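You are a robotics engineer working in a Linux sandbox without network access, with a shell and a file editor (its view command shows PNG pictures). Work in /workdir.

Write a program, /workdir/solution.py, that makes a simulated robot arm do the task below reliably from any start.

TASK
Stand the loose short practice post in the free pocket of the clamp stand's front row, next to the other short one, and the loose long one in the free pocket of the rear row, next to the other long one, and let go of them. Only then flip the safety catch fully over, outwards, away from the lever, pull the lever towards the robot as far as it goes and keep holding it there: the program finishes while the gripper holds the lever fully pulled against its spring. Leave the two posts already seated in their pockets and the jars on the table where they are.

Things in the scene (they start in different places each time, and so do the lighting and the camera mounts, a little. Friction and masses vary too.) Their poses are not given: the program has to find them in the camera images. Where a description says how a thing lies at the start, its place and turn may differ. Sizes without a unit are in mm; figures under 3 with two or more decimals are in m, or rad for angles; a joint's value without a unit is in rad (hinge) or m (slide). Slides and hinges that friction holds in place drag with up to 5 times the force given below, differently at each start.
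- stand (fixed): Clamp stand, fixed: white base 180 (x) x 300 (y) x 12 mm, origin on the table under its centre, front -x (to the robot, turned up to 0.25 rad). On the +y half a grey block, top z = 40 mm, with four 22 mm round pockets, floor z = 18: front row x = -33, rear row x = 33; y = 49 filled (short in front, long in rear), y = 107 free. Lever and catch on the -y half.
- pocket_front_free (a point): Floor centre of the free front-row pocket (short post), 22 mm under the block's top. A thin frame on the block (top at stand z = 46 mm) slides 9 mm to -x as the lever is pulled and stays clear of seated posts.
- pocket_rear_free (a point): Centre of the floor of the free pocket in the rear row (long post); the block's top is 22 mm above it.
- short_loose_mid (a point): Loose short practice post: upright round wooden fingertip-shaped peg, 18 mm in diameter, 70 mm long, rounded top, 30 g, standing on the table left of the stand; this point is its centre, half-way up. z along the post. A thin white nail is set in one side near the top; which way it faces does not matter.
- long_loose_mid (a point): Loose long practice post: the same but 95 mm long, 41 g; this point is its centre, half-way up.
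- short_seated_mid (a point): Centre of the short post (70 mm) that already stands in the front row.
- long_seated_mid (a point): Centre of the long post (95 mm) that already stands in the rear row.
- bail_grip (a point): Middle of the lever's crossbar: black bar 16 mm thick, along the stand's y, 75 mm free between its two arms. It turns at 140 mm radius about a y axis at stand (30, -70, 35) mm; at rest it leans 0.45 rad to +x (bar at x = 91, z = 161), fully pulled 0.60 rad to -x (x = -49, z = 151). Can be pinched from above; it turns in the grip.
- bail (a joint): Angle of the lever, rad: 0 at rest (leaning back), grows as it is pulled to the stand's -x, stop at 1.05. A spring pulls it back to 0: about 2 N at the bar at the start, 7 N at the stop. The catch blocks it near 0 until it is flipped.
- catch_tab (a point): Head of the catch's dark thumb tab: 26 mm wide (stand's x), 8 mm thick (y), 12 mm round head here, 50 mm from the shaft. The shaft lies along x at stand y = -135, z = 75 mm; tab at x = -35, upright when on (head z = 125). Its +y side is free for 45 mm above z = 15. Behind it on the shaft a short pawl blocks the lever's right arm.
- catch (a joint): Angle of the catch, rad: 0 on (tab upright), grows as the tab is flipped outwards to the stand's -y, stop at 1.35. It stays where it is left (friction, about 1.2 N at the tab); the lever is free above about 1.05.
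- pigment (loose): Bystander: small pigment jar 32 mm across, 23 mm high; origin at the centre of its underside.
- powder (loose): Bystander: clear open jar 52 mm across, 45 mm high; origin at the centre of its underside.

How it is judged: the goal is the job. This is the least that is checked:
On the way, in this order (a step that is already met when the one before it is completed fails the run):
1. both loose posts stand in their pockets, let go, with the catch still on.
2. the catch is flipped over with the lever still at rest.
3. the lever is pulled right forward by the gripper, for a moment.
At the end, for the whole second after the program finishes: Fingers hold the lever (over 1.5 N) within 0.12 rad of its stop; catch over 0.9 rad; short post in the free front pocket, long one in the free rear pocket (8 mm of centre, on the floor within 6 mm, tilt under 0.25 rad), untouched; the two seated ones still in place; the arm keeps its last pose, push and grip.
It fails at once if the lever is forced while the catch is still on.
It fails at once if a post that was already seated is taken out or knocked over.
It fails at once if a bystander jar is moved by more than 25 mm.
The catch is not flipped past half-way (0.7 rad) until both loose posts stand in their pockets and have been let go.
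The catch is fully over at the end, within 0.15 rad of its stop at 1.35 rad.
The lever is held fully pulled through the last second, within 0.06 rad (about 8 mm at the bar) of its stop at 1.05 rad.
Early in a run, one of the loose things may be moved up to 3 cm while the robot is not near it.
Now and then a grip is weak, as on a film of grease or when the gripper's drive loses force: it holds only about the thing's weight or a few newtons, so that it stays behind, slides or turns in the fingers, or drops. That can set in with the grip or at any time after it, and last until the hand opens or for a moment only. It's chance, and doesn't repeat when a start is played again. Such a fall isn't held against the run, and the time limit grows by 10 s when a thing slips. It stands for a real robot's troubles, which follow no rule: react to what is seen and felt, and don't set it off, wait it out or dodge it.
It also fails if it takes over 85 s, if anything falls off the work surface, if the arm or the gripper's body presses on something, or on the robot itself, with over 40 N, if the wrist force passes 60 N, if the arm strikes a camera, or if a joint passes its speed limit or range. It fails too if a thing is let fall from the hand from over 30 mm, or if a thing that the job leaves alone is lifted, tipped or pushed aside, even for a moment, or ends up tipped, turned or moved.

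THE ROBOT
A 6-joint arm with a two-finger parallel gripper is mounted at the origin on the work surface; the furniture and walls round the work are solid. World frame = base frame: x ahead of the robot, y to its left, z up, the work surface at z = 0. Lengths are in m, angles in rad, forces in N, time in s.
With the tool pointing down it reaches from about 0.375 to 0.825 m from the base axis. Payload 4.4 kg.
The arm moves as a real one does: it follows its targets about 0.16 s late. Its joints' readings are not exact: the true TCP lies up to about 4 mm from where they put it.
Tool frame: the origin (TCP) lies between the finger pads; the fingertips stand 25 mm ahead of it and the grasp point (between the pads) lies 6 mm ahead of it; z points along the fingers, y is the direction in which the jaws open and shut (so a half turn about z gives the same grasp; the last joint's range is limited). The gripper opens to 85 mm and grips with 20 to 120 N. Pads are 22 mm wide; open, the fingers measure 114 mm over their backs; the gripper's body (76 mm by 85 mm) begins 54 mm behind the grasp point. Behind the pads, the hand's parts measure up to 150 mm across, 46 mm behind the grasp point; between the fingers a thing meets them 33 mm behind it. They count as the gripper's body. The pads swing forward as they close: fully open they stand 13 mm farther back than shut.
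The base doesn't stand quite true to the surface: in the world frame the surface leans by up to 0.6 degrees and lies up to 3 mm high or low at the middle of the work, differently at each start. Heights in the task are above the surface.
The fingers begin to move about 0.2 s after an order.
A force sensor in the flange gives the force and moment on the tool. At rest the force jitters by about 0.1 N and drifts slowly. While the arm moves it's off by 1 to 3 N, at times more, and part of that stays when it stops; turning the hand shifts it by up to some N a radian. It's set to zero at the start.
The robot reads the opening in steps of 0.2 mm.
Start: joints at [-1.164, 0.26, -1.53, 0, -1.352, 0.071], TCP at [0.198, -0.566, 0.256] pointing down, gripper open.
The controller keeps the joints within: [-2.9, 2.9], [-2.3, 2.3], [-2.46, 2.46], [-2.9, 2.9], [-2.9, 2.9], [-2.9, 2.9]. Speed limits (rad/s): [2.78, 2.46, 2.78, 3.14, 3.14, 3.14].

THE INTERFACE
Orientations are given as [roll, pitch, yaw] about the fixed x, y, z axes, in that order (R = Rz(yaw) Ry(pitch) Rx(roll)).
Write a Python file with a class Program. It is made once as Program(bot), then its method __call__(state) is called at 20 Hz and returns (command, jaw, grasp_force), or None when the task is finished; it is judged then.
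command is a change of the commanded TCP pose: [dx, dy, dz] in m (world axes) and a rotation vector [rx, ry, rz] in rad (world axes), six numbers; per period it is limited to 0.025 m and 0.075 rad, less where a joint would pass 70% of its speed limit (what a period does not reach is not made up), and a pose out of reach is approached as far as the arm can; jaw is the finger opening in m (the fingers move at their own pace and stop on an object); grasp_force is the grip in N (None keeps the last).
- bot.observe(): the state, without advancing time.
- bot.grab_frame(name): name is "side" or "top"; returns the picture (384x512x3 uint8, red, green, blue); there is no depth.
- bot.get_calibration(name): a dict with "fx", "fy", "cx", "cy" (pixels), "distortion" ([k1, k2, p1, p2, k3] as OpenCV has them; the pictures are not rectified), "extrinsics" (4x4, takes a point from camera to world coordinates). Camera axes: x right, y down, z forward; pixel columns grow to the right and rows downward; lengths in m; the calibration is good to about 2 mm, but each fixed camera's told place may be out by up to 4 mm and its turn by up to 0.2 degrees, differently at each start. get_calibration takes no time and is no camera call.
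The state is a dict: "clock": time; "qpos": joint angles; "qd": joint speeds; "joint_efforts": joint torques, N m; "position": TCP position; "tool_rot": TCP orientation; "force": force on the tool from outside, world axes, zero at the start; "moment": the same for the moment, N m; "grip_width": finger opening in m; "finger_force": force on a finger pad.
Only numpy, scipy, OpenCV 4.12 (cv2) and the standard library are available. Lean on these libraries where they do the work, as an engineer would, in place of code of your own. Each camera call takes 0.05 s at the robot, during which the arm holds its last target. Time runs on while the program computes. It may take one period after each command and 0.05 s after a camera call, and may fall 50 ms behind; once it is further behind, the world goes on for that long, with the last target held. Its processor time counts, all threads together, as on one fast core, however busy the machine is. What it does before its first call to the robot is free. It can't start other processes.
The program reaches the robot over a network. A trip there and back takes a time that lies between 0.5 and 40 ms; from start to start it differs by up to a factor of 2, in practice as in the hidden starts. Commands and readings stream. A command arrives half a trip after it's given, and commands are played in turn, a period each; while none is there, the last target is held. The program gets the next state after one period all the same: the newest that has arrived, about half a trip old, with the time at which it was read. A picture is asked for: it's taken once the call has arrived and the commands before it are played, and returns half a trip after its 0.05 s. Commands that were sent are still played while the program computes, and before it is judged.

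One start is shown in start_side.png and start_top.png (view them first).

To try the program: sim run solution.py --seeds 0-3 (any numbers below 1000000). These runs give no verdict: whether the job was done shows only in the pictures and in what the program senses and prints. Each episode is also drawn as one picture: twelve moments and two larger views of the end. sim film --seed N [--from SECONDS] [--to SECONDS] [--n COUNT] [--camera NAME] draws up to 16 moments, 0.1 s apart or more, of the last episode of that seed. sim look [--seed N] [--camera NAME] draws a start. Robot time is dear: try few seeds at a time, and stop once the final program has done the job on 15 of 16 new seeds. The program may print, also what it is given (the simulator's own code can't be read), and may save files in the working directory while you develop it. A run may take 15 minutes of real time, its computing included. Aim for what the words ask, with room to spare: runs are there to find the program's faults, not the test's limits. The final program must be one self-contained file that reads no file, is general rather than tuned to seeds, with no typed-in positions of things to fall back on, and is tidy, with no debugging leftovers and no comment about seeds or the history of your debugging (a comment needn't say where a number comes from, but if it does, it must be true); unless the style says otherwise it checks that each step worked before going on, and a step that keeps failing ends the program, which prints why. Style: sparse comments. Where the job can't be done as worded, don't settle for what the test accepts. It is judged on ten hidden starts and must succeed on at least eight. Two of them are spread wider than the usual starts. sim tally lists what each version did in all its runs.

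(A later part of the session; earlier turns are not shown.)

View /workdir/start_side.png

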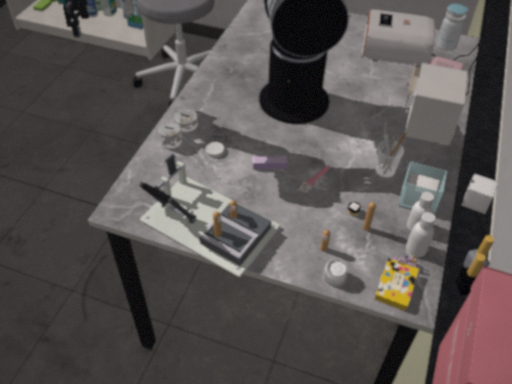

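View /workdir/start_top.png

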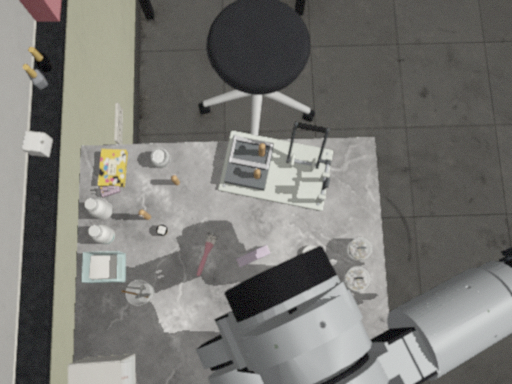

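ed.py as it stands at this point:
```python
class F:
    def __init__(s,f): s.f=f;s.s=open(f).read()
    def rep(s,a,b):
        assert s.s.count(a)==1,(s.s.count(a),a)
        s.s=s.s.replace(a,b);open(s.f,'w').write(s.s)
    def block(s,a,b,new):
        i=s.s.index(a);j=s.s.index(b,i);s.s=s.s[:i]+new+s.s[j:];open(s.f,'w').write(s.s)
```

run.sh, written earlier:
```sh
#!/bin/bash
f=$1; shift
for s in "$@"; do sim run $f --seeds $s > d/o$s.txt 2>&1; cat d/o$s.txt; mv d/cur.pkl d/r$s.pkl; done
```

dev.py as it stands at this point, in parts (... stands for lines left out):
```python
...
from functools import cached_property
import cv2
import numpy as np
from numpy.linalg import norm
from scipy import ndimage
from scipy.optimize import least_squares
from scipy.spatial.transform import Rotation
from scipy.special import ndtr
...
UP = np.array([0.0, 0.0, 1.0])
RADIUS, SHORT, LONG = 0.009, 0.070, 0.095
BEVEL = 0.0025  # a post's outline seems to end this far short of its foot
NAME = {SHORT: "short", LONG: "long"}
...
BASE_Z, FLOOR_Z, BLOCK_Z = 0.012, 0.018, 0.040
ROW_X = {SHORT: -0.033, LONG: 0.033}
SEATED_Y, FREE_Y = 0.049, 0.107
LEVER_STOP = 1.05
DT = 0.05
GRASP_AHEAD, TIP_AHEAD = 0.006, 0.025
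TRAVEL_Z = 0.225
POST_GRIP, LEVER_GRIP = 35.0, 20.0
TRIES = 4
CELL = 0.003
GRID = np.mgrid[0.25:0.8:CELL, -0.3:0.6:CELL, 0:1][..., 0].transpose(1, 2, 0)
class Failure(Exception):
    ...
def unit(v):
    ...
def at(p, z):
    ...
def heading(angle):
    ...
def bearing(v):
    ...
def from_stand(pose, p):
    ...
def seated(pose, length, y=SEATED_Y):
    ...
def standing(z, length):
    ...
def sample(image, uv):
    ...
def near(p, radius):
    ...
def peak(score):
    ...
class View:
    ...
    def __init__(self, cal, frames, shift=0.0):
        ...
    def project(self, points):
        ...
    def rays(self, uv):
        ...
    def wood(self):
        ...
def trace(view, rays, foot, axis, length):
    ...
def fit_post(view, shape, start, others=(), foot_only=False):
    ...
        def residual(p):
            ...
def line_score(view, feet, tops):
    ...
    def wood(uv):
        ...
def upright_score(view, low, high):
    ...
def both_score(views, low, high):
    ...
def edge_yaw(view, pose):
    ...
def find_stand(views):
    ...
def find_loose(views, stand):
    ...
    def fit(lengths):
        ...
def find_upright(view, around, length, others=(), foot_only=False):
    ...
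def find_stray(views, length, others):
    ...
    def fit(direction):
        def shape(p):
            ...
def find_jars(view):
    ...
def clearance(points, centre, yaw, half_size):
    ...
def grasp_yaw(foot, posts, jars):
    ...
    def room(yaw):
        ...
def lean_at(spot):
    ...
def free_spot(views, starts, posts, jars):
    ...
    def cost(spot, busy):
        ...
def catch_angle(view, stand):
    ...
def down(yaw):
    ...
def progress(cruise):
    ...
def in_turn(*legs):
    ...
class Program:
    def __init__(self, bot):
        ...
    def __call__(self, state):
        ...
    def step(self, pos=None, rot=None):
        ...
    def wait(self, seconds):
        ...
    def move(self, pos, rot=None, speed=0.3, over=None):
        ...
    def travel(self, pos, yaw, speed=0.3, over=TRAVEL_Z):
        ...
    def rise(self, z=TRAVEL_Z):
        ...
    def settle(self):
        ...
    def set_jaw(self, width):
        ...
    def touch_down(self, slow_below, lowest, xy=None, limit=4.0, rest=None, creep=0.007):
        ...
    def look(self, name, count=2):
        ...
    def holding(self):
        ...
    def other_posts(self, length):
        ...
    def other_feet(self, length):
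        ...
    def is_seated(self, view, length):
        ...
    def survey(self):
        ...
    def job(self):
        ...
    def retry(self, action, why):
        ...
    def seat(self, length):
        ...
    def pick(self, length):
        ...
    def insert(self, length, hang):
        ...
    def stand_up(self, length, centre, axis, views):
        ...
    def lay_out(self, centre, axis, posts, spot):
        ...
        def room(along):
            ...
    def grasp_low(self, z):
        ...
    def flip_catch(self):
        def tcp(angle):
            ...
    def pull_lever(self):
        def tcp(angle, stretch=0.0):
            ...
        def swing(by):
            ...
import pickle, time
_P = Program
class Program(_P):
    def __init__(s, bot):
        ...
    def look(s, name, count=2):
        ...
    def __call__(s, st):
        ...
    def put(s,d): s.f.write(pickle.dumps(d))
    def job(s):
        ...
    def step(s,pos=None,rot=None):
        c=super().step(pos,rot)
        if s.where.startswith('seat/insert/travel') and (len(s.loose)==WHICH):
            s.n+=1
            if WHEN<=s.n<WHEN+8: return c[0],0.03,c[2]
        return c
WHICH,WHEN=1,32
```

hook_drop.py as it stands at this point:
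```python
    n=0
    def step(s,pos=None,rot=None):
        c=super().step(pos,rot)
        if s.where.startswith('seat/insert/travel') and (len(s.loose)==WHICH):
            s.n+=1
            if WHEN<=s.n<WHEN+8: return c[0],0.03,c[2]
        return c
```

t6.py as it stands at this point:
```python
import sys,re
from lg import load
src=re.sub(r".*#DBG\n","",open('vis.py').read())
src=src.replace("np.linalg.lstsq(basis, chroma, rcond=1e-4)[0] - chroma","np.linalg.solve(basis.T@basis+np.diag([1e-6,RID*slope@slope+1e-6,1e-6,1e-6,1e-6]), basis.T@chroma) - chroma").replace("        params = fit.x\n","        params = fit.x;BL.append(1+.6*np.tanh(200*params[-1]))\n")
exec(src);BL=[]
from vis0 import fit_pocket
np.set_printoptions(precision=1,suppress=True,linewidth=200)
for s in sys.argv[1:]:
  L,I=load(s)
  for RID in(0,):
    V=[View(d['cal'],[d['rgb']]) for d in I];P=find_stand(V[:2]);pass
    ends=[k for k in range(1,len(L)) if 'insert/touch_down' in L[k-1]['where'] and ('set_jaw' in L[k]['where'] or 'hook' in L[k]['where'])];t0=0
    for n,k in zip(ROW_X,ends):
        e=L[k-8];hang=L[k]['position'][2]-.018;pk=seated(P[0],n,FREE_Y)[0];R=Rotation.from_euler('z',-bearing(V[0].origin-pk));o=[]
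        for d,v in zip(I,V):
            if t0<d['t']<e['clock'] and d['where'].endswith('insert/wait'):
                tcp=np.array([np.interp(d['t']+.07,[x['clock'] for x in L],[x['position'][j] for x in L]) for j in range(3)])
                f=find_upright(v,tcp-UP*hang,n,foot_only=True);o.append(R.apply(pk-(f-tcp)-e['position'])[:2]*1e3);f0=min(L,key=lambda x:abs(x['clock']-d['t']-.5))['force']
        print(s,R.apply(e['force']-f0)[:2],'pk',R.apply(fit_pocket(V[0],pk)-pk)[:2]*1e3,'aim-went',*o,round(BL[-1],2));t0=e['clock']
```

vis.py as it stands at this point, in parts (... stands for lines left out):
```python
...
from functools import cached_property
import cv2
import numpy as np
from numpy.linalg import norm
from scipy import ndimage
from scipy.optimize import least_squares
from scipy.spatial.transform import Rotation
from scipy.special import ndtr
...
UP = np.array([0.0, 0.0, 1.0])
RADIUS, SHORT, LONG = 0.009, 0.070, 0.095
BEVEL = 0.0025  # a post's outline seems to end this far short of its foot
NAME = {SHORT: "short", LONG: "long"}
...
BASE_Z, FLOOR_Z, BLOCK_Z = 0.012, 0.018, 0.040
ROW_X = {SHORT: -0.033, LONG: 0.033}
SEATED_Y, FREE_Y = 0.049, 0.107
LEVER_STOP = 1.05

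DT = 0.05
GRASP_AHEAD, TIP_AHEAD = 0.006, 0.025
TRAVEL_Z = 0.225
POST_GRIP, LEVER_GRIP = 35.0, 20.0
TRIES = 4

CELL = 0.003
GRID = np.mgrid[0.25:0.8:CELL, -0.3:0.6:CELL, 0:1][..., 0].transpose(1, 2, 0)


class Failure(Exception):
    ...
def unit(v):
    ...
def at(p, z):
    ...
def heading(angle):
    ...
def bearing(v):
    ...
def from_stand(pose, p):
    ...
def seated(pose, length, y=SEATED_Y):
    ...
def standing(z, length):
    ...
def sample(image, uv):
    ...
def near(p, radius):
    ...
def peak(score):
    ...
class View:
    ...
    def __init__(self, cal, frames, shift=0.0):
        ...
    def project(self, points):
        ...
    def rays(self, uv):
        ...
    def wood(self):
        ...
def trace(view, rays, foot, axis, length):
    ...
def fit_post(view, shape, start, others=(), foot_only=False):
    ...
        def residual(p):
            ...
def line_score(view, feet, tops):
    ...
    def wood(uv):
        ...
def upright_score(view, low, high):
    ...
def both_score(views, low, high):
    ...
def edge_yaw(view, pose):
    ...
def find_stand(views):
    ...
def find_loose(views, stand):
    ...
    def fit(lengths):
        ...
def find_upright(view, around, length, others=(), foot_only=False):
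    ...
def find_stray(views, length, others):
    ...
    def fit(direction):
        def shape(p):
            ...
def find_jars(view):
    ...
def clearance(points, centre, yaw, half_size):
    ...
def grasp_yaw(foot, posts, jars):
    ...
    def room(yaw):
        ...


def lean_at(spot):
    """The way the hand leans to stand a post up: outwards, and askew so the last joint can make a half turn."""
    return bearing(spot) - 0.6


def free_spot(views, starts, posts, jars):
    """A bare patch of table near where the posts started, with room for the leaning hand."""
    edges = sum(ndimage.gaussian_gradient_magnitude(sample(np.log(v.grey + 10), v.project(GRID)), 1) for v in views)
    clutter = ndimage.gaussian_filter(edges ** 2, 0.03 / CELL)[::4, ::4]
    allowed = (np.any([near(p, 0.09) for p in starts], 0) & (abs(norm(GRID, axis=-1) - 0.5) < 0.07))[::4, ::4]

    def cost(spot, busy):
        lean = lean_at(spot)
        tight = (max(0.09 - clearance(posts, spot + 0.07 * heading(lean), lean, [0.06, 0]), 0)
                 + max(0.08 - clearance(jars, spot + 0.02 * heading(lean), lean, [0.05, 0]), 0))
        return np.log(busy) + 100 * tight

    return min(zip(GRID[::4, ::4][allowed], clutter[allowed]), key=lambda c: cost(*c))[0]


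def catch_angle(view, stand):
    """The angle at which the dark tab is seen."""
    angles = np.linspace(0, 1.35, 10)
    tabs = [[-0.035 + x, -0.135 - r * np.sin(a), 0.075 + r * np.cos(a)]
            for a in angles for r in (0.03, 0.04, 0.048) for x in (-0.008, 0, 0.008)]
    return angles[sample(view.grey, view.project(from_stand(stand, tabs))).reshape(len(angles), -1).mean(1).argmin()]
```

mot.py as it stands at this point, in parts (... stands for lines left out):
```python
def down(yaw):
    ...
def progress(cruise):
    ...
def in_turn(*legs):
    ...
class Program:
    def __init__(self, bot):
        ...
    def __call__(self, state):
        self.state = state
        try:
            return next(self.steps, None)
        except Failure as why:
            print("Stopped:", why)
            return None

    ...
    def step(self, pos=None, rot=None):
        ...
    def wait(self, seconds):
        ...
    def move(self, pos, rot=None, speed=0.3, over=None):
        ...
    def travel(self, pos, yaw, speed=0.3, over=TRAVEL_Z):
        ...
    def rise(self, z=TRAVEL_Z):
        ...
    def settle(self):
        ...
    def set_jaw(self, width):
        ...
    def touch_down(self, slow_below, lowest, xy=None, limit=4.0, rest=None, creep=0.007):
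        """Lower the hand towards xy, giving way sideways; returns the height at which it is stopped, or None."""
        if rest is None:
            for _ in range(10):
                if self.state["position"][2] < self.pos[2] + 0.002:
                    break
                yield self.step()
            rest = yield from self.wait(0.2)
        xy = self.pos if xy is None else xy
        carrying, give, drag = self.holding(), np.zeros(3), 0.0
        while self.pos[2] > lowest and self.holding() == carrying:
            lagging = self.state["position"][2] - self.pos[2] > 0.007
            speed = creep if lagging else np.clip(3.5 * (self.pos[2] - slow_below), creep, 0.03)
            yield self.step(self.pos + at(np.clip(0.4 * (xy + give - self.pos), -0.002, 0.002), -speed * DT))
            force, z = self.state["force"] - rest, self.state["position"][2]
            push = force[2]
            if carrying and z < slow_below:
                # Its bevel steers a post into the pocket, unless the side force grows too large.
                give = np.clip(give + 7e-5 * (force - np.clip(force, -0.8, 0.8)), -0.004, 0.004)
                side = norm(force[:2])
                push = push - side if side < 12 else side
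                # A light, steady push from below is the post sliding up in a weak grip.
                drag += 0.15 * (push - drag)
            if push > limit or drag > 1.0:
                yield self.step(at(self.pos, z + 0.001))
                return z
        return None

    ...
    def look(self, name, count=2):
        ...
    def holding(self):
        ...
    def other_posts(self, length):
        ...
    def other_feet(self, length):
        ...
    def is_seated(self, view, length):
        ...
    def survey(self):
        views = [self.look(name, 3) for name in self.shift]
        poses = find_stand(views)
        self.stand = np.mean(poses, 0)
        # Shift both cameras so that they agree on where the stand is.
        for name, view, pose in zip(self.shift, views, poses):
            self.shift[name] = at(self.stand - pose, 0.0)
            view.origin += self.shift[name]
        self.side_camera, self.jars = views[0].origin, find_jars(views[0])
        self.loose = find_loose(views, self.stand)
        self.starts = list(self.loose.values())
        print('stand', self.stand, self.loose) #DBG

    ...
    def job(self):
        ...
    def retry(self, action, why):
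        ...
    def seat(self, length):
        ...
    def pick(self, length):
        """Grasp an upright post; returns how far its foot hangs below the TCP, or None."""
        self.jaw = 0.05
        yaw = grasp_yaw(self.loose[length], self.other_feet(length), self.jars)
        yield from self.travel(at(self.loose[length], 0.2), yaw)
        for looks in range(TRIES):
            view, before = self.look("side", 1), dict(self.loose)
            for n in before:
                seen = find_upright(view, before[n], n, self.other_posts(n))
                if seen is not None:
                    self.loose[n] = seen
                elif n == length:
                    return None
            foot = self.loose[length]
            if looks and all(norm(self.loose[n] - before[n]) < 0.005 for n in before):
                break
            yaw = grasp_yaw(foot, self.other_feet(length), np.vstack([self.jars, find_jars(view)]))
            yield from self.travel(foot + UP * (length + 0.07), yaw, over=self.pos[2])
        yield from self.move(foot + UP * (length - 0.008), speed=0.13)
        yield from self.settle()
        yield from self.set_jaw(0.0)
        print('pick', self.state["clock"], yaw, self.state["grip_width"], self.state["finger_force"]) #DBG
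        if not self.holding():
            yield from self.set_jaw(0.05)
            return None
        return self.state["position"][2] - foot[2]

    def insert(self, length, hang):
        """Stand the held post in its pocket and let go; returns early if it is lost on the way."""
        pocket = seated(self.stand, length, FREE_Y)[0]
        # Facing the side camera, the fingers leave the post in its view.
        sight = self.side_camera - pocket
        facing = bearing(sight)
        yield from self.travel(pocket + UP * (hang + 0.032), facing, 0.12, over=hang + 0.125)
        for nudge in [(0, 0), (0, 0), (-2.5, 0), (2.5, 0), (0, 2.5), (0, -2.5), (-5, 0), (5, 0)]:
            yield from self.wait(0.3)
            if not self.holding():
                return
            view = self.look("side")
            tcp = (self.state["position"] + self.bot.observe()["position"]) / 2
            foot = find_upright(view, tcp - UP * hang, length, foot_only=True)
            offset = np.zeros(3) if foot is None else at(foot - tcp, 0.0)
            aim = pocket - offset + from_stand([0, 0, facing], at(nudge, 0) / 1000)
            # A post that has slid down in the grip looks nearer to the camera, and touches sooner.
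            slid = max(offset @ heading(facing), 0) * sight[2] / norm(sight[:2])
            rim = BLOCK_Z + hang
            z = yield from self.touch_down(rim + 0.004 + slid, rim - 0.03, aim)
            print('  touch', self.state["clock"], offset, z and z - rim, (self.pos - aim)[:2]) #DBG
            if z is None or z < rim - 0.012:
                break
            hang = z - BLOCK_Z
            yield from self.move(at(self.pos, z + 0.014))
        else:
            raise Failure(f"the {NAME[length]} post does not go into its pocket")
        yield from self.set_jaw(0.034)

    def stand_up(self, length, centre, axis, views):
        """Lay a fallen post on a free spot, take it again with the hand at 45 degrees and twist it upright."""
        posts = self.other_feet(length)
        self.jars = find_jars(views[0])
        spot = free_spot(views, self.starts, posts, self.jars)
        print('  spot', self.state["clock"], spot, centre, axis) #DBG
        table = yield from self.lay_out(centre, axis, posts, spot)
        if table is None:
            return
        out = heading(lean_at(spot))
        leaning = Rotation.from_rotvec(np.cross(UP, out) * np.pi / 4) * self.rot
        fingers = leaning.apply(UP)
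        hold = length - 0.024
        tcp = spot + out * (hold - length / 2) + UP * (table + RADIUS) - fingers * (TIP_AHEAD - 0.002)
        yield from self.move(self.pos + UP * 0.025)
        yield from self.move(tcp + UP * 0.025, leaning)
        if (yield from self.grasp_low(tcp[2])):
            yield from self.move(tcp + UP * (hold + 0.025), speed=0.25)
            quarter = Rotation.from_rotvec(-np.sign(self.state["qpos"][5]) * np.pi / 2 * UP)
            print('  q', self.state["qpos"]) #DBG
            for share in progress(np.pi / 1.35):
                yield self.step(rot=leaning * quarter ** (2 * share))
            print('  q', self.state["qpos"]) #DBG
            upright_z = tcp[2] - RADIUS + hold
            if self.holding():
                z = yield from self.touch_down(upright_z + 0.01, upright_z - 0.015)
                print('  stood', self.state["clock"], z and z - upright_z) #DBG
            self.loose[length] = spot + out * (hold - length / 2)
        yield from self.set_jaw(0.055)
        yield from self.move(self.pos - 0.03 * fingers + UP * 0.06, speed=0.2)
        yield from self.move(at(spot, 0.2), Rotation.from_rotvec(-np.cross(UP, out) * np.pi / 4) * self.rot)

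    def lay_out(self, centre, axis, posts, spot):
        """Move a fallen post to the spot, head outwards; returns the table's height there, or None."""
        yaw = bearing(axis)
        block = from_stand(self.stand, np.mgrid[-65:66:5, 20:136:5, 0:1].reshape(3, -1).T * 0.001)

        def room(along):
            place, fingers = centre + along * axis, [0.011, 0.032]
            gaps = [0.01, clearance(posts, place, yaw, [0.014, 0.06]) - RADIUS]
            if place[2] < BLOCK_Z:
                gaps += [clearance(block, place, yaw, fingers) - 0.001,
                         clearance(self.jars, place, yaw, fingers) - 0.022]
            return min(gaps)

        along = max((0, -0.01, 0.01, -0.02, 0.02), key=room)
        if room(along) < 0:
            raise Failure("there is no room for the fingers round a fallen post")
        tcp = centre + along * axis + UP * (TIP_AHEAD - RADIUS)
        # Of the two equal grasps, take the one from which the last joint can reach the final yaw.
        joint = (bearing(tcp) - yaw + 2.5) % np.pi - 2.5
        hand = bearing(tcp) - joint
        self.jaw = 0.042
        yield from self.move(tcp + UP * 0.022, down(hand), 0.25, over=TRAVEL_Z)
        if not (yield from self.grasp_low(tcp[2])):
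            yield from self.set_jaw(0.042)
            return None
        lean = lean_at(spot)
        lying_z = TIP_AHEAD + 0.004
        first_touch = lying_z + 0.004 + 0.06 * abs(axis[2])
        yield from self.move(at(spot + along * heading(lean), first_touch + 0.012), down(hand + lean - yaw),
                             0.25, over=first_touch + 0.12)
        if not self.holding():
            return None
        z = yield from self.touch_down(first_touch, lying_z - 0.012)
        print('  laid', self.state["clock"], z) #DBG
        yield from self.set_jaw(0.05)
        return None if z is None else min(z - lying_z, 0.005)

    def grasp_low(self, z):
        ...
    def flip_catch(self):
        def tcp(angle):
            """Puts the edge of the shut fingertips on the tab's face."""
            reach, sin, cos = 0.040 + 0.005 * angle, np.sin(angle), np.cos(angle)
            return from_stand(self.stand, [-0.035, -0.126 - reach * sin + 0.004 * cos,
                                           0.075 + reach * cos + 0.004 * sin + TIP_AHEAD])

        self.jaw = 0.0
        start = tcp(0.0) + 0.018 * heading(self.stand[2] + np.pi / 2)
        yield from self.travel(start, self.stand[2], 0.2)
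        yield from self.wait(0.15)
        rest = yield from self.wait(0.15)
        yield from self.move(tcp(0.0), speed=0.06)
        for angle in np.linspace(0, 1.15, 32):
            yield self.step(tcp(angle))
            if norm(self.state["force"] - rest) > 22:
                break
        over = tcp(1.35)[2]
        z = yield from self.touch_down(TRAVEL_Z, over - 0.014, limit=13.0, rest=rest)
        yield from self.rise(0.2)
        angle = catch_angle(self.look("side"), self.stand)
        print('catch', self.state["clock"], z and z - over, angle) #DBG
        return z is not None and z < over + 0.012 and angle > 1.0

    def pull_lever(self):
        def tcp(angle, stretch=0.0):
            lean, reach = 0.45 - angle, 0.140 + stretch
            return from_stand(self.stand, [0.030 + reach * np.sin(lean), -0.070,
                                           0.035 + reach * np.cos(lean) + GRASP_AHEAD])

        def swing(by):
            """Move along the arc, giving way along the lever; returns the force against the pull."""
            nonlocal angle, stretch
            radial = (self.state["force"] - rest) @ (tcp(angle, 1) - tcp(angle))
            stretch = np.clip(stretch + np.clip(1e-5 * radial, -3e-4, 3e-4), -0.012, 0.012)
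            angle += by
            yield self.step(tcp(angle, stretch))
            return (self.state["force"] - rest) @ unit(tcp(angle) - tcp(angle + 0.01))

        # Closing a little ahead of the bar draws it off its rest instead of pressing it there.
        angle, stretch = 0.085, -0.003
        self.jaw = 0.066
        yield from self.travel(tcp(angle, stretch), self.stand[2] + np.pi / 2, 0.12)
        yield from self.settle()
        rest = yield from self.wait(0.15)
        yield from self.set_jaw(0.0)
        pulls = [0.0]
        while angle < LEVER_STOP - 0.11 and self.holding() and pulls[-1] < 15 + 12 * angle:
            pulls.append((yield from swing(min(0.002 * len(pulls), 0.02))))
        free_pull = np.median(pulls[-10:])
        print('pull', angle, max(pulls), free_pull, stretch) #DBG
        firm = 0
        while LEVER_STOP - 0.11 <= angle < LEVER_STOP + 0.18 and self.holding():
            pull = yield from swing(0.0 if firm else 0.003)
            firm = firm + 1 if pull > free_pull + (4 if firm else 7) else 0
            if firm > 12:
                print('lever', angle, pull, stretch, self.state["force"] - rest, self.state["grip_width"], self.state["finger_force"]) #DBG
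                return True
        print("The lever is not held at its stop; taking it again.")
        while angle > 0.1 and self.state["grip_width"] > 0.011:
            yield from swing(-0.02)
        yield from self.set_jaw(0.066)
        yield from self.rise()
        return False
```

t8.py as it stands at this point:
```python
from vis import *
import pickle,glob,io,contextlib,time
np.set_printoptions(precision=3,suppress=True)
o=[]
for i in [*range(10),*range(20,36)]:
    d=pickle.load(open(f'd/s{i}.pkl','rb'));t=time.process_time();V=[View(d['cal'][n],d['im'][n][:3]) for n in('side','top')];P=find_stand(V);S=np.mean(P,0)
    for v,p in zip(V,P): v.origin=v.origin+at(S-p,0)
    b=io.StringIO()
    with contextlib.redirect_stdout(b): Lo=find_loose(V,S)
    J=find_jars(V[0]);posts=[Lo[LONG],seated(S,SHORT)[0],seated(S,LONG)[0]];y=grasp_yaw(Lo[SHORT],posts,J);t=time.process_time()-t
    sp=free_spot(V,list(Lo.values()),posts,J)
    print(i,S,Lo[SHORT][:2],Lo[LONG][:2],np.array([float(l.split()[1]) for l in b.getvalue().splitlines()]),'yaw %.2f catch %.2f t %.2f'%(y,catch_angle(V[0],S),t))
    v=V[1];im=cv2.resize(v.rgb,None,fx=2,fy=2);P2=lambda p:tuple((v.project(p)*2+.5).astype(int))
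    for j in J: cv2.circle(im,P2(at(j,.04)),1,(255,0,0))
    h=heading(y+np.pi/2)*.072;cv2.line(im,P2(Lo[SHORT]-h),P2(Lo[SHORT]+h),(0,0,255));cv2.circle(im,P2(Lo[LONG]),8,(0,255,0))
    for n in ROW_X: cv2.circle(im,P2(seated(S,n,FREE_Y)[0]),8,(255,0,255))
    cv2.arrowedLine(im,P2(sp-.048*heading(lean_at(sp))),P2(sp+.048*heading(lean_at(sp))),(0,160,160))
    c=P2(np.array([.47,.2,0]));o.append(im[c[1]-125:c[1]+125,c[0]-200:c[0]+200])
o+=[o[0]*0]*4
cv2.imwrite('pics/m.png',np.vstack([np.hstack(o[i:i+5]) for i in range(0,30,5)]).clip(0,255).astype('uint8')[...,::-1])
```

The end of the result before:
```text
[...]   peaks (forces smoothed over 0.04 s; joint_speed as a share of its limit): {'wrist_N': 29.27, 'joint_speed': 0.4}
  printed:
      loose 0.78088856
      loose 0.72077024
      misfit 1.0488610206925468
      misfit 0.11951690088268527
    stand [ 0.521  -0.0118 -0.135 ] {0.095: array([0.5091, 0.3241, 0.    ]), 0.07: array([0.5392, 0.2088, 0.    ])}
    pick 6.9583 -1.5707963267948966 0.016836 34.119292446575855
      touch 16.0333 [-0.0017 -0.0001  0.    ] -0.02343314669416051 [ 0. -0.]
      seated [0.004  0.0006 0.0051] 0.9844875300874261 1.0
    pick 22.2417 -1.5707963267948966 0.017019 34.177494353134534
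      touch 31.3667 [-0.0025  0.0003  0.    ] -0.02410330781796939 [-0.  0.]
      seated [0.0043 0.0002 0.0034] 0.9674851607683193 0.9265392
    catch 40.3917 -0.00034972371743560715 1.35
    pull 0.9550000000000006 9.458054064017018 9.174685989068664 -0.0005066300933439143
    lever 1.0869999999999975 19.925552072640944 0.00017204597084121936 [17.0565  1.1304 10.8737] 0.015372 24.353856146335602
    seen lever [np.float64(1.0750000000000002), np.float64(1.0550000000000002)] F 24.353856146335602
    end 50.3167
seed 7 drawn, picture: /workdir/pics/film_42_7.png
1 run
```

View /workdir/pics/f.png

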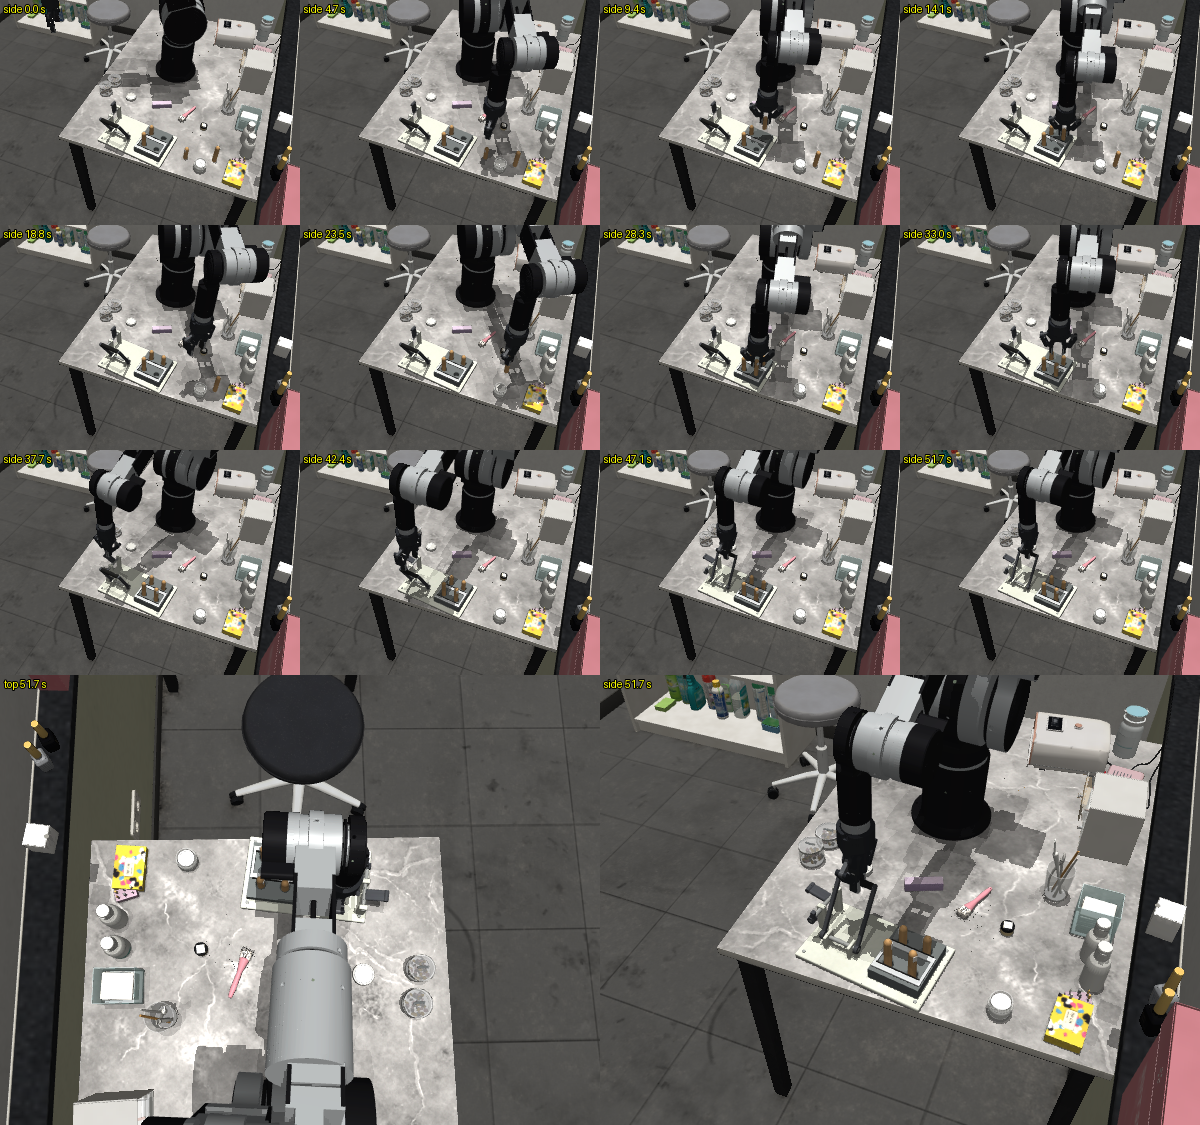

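```bash
cd /workdir; sed -i "s/s.where.startswith('seat\/insert\/travel')/'seat\/insert\/travel' in s.where/" hook_drop.py
python3 t6.py 9 1 20 32; sed 's/n,foot_only=True/n,[seated(P[0],SHORT,FREE_Y),seated(P[0],SHORT)][n==SHORT:],foot_only=True/' t6.py > t6b.py; python3 t6b.py 9 1 20 32
cat >> hook_drop.py <<'E'
    def job(s):
        s.survey()
        if WHICH==1: del s.loose[LONG]; s.loose[LONG]=s.starts[[np.allclose(s.loose[SHORT],p) for p in s.starts].index(False)]
        yield from s.seat(LONG if WHICH==1 else SHORT)
E
sed -i 's/ and (len(s.loose)==WHICH)//' hook_drop.py
(cat vis.py mot.py hook.py hook_drop.py; echo "WHICH,WHEN=1,32") > dev.py; ./run.sh dev.py 7 | grep -v upright; cp $(ls -t pics/film*|head -1) pics/f.png
```

View /workdir/pics/f.png

```text
9 [-1.   0.6] pk [ 1.  -0.4] aim-went [0.1 0.2] 1.1
9 [-0.7 -0. ] pk [ 1.5 -0.1] aim-went [ 1.6 -1.7] 1.27
1 [-2.3 -0.5] pk [ 1.2 -0.6] aim-went [-0.9  0.1] [-1.3  0.5] 0.87
1 [-2.6 -1.9] pk [ 1.6 -1. ] aim-went [-1.9  0. ] 0.84
20 [-0.7 -0.1] pk [-0.1 -3.2] aim-went [-2.9  0.3] 0.81
20 [-0.4 -0.3] pk [-1.5 -4.7] aim-went [ 0.6 -0.1] 0.84
32 [-0.9 -0.2] pk [ 1.7 -0.1] aim-went [-0.8  0.2] 1.02
32 [0.4 0.1] pk [ 1.2 -0.2] aim-went [0.3 0.5] 0.96
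9 [-1.   0.6] pk [ 1.  -0.4] aim-went [0.1 0.2] 1.1
9 [-0.7 -0. ] pk [ 1.5 -0.1] aim-went [ 1.6 -1.7] 1.27
1 [-2.3 -0.5] pk [ 1.2 -0.6] aim-went [-0.9  0.1] [-1.3  0.5] 0.87
1 [-2.6 -1.9] pk [ 1.6 -1. ] aim-went [-1.9  0. ] 0.84
20 [-0.7 -0.1] pk [-0.1 -3.2] aim-went [-2.9  0.3] 0.81
20 [-0.4 -0.3] pk [-1.5 -4.7] aim-went [ 0.6 -0.1] 0.84
32 [-0.9 -0.2] pk [ 1.7 -0.1] aim-went [-0.8  0.2] 1.02
32 [0.4 0.1] pk [ 1.2 -0.2] aim-went [0.2 0.6] 0.99
seed 7: stopped at 26.14 s: the arm or the gripper's body pressed on something with over 40 N (arm wrist1 on card_box_c0) (26.14 s, 1.25 s of it while the program computed)
  peaks (forces smoothed over 0.04 s; joint_speed as a share of its limit): {'wrist_N': 43.54, 'joint_speed': 0.4}
  printed:
      loose 0.78088856
      loose 0.72077024
      misfit 1.0488610206925468
      misfit 0.11951690088268527
    stand [ 0.521  -0.0118 -0.135 ] {0.095: array([0.5091, 0.3241, 0.    ]), 0.07: array([0.5392, 0.2088, 0.    ])}
    pick 7.2583 -1.5707963267948966 0.017019 34.126479708138504
      seated [-0.0038 -0.0063 -0.024 ] 0.46654882730161484 0.45308918
    The long post is not in its pocket; looking for it.
      seated [-0.0063 -0.0033 -0.024 ] 0.2687523481189281 0.49938858
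      stray 0.81690633 [0.571 0.054 0.051] [-0.1951  0.9808  0.    ]
        end (array([ 0.0014, -0.0022, -0.0036]), array([ 0.0011, -0.0016, -0.0006])) (np.float64(0.9602435716008565), np.float64(0.8913221549464942))
        end (array([ 0.0018, -0.0046, -0.0036]), array([ 0.0013, -0.0034, -0.0005])) (np.float64(0.9669764551592204), np.float64(0.8969939032961236))
      spot 13.9833 [0.43  0.324 0.   ] [0.5723 0.0506 0.051 ] [ 0.1824 -0.9832  0.    ]
      low 19.7333 0.006403571550227305
      laid 24.1833 0.03787963423596846
seed 7 drawn, picture: /workdir/pics/film_43_7.png
1 run
```

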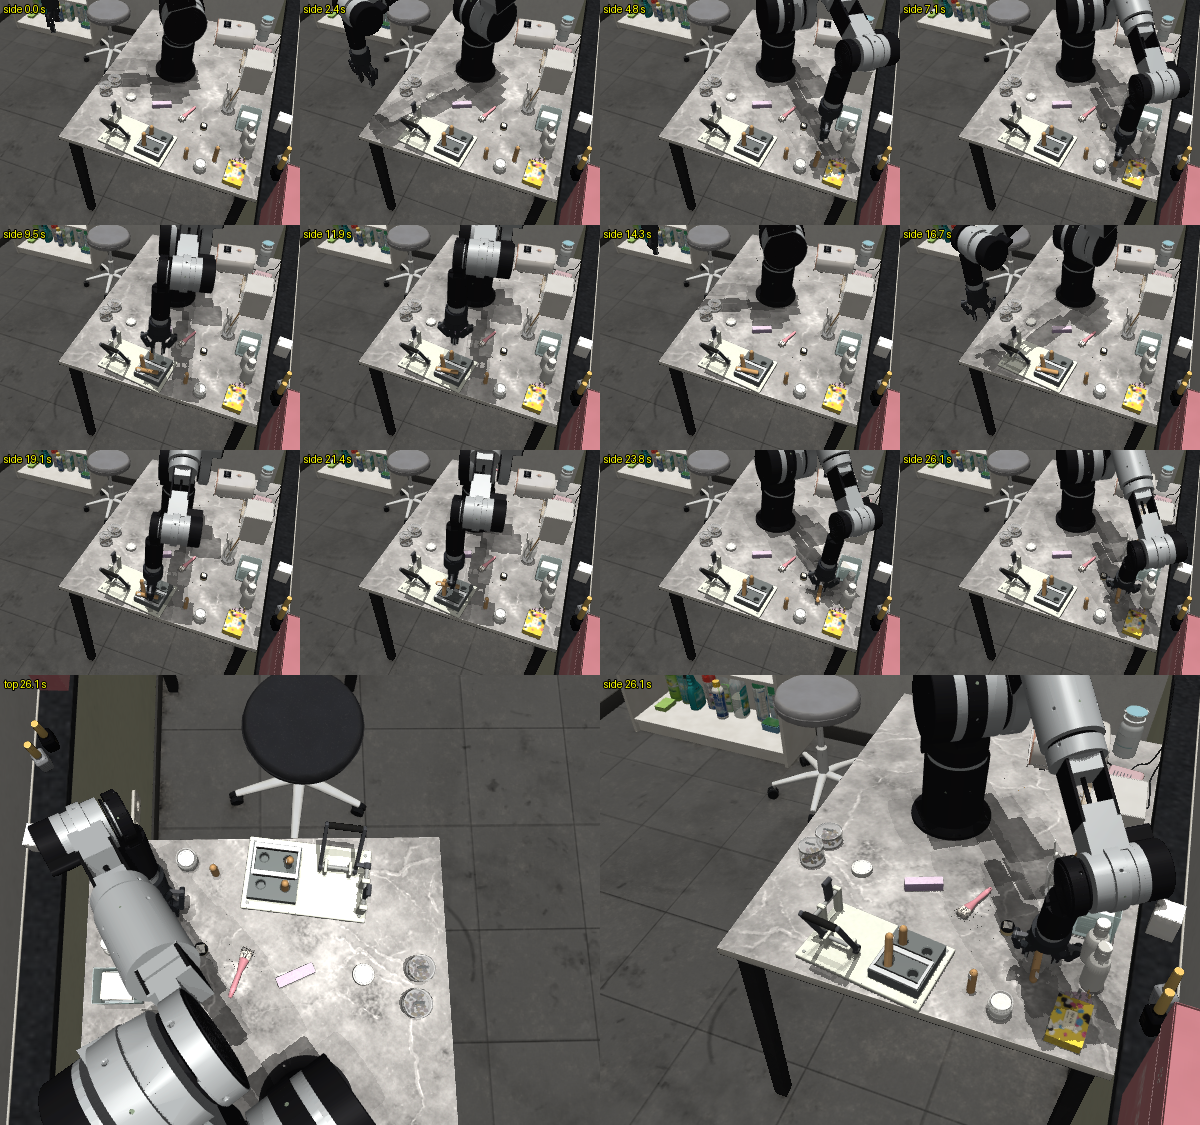

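```bash
cd /workdir; python3 - <<'E'
from ed import F
v=F('vis.py');m=F('mot.py')
v.block("def free_spot(","def catch_angle",'''def block_cells(stand):
    return from_stand(stand, np.mgrid[-65:66:5, 20:136:5, 0:1].reshape(3, -1).T * 0.001)


def free_spot(views, stand, posts, jars):
    """A bare patch of table just left of the stand, with room for the leaning hand."""
    edges = sum(ndimage.gaussian_gradient_magnitude(sample(np.log(v.grey + 10), v.project(GRID)), 1) for v in views)
    clutter = ndimage.gaussian_filter(edges ** 2, 0.03 / CELL)[::4, ::4]
    spots = GRID[::4, ::4]
    x, y = spots[..., 0], spots[..., 1]
    allowed = (x < stand[0] + 0.02) & (y > stand[1] + 0.17) & (y < LEAN_MAX_Y) & (abs(np.hypot(x, y) - 0.49) < 0.08)
    low_things = np.vstack([jars, block_cells(stand)])

    def shortfall(spot):
        lean = lean_at(spot)
        return max(0, 0.09 - clearance(posts, spot + 0.06 * heading(lean), lean, [0.06, 0]),
                   0.08 - clearance(low_things, spot + 0.02 * heading(lean), lean, [0.05, 0]))

    spot = min(zip(spots[allowed], clutter[allowed]), key=lambda c: 200 * shortfall(c[0]) + np.log(c[1]),
               default=[None])[0]
    if spot is None or shortfall(spot) > 0.015:
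        raise Failure("there is no room to stand a fallen post up")
    return spot


''')
v.rep("TRAVEL_Z = 0.225\n","TRAVEL_Z = 0.225\nLEAN_MAX_Y = 0.245  # the leaning wrist keeps off the crowded left side of the table\n")
m.rep("        self.starts = list(self.loose.values())\n","")
m.rep("free_spot(views, self.starts,","free_spot(views, self.stand,")
m.rep("        block = from_stand(self.stand, np.mgrid[-65:66:5, 20:136:5, 0:1].reshape(3, -1).T * 0.001)\n","")
m.rep("clearance(block, place","clearance(block_cells(self.stand), place")
m.rep('''        table = yield from self.lay_out(centre, axis, posts, spot)
        if table is None:
''','''        if not (yield from self.lay_out(centre, axis, posts, spot)):
''')
m.rep("UP * (table + RADIUS)","UP * RADIUS")
m.rep("returns the table's height there, or None.","returns whether it got there.")
m.rep("        return None if z is None else min(z - lying_z, 0.005)","        return z is not None")
m.rep('''0.042)
            return None''','''0.042)
            return False''')
m.rep('''        if not self.holding():
            return None
        z = yield from self.touch_down(first''','''        if not self.holding():
            return False
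        z = yield from self.touch_down(first''')
m.rep("lying_z = TIP_AHEAD + 0.004",'lying_z = self.state["position"][2] - centre[2] + RADIUS')
m.rep("lying_z + 0.004 +","lying_z + 0.005 +")
m.rep("        yield from self.move(at(spot, 0.2), Rotation.from_rotvec(-np.cross(UP, out) * np.pi / 4) * self.rot)\n","")
m.rep("find_upright(view, tcp - UP * hang, length, foot_only=True)","find_upright(view, tcp - UP * hang, length, foot_only=True)")
E
sed -i '/s.starts/d' hook_drop.py
sed -i 's/    sp=free_spot(V,list(Lo.values()),posts,J)/    try: sp=free_spot(V,S,posts,J)\n    except Failure: print("NOSPOT");sp=at(S,0)/' t8.py; python3 t8.py | grep -A1 NOSPOT
(cat vis.py mot.py hook.py hook_drop.py; echo "WHICH,WHEN=1,32") > dev.py; ./run.sh dev.py 7 | grep -v upright; cp $(ls -t pics/film*|head -1) pics/f.png
(cat vis.py mot.py hook.py hook_drop.py; echo "WHICH,WHEN=1,22") > dev.py; ./run.sh dev.py 26 | grep -v upright; cp $(ls -t pics/film*|head -1) pics/g.png
```

View /workdir/pics/f.png

View /workdir/pics/g.png

```text
NOSPOT
6 [ 0.501 -0.06  -0.06 ] [0.549 0.247] [0.4   0.177] [0.911 0.873 1.07  0.141] yaw -1.57 catch 0.00 t 0.46
--
NOSPOT
20 [ 0.488 -0.031  0.   ] [0.546 0.227] [0.46  0.157] [0.949 0.896 0.269 0.935] yaw -1.57 catch 0.00 t 0.45
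seed 7: ran (28.06 s, 0.88 s of it while the program computed)
  peaks (forces smoothed over 0.04 s; joint_speed as a share of its limit): {'wrist_N': 23.65, 'joint_speed': 0.32}
  printed:
      loose 0.78088856
      loose 0.72077024
      misfit 1.0488610206925468
      misfit 0.11951690088268527
    stand [ 0.521  -0.0118 -0.135 ] {0.095: array([0.5091, 0.3241, 0.    ]), 0.07: array([0.5392, 0.2088, 0.    ])}
    pick 7.2417 -1.5707963267948966 0.017019 34.18280017241159
      seated [-0.0097 -0.0206 -0.0206] 0.4232699874947631 0.0
    The long post is not in its pocket; looking for it.
    pick 16.0083 -1.439896632895322 0.017019 34.102569739334285
      touch 25.2333 [-0.0021  0.0004  0.    ] -0.023986397181358796 [-0.  0.]
      seated [0.0043 0.0001 0.0041] 0.9641093255273515 0.8903879
    end 26.6333
seed 7 drawn, picture: /workdir/pics/film_44_7.png
1 run
seed 26: ran (60.13 s, 1.52 s of it while the program computed)
  peaks (forces smoothed over 0.04 s; joint_speed as a share of its limit): {'wrist_N': 37.13, 'joint_speed': 0.51}
  printed:
      loose 0.9855503
      loose 0.8003302
      misfit 0.9354345467382297
      misfit 0.09919913740589288
    stand [ 0.4734 -0.0511  0.108 ] {0.095: array([0.4789, 0.3434, 0.    ]), 0.07: array([0.4068, 0.2177, 0.    ])}
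    pick 7.2167 -1.5707963267948966 0.016653 34.02194966794923
      seated [ 0.0019  0.0032 -0.0155] 0.16954435218709973 0.0
    The long post is not in its pocket; looking for it.
      seated [ 0.0009  0.0116 -0.0017] 0.17709817004747608 0.0
      stray 0.67479753 [0.508 0.15  0.009] [-0. -1.  0.]
        end (array([-0.0009, -0.0001,  0.0005]), array([-0.0001,  0.0014,  0.0011])) (np.float64(0.964620435293559), np.float64(0.9627909534691731))
        end (array([-0.0025,  0.0033,  0.0005]), array([0.    , 0.0049, 0.0012])) (np.float64(0.9582997875755086), np.float64(0.9683719590515567))
      spot 13.875 [0.478 0.228 0.   ] [0.5079 0.1514 0.009 ] [ 0.0275 -0.9996  0.    ]
      low 21.475 -0.0020630518636296537
      laid 27.425 0.02618853929671104
      low 33.225 -0.0034091015449072976
      q [ 0.2903  0.9404 -0.996   0.3284 -1.9143 -2.702 ]
      q [ 0.2892  0.9398 -0.9961  0.3304 -1.9207  0.4081]
      stood 41.325 -0.001368469983126841
    pick 48.0 -1.5707963267948966 0.016653 33.930748924613
      touch 57.3167 [0.0004 0.0022 0.    ] -0.021721801700045035 [ 0.     -0.0001]
      seated [0.0031 0.0006 0.003 ] 0.9907019815724113 1.0
    end 58.7167
seed 26 drawn, picture: /workdir/pics/film_45_26.png
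1 run
```

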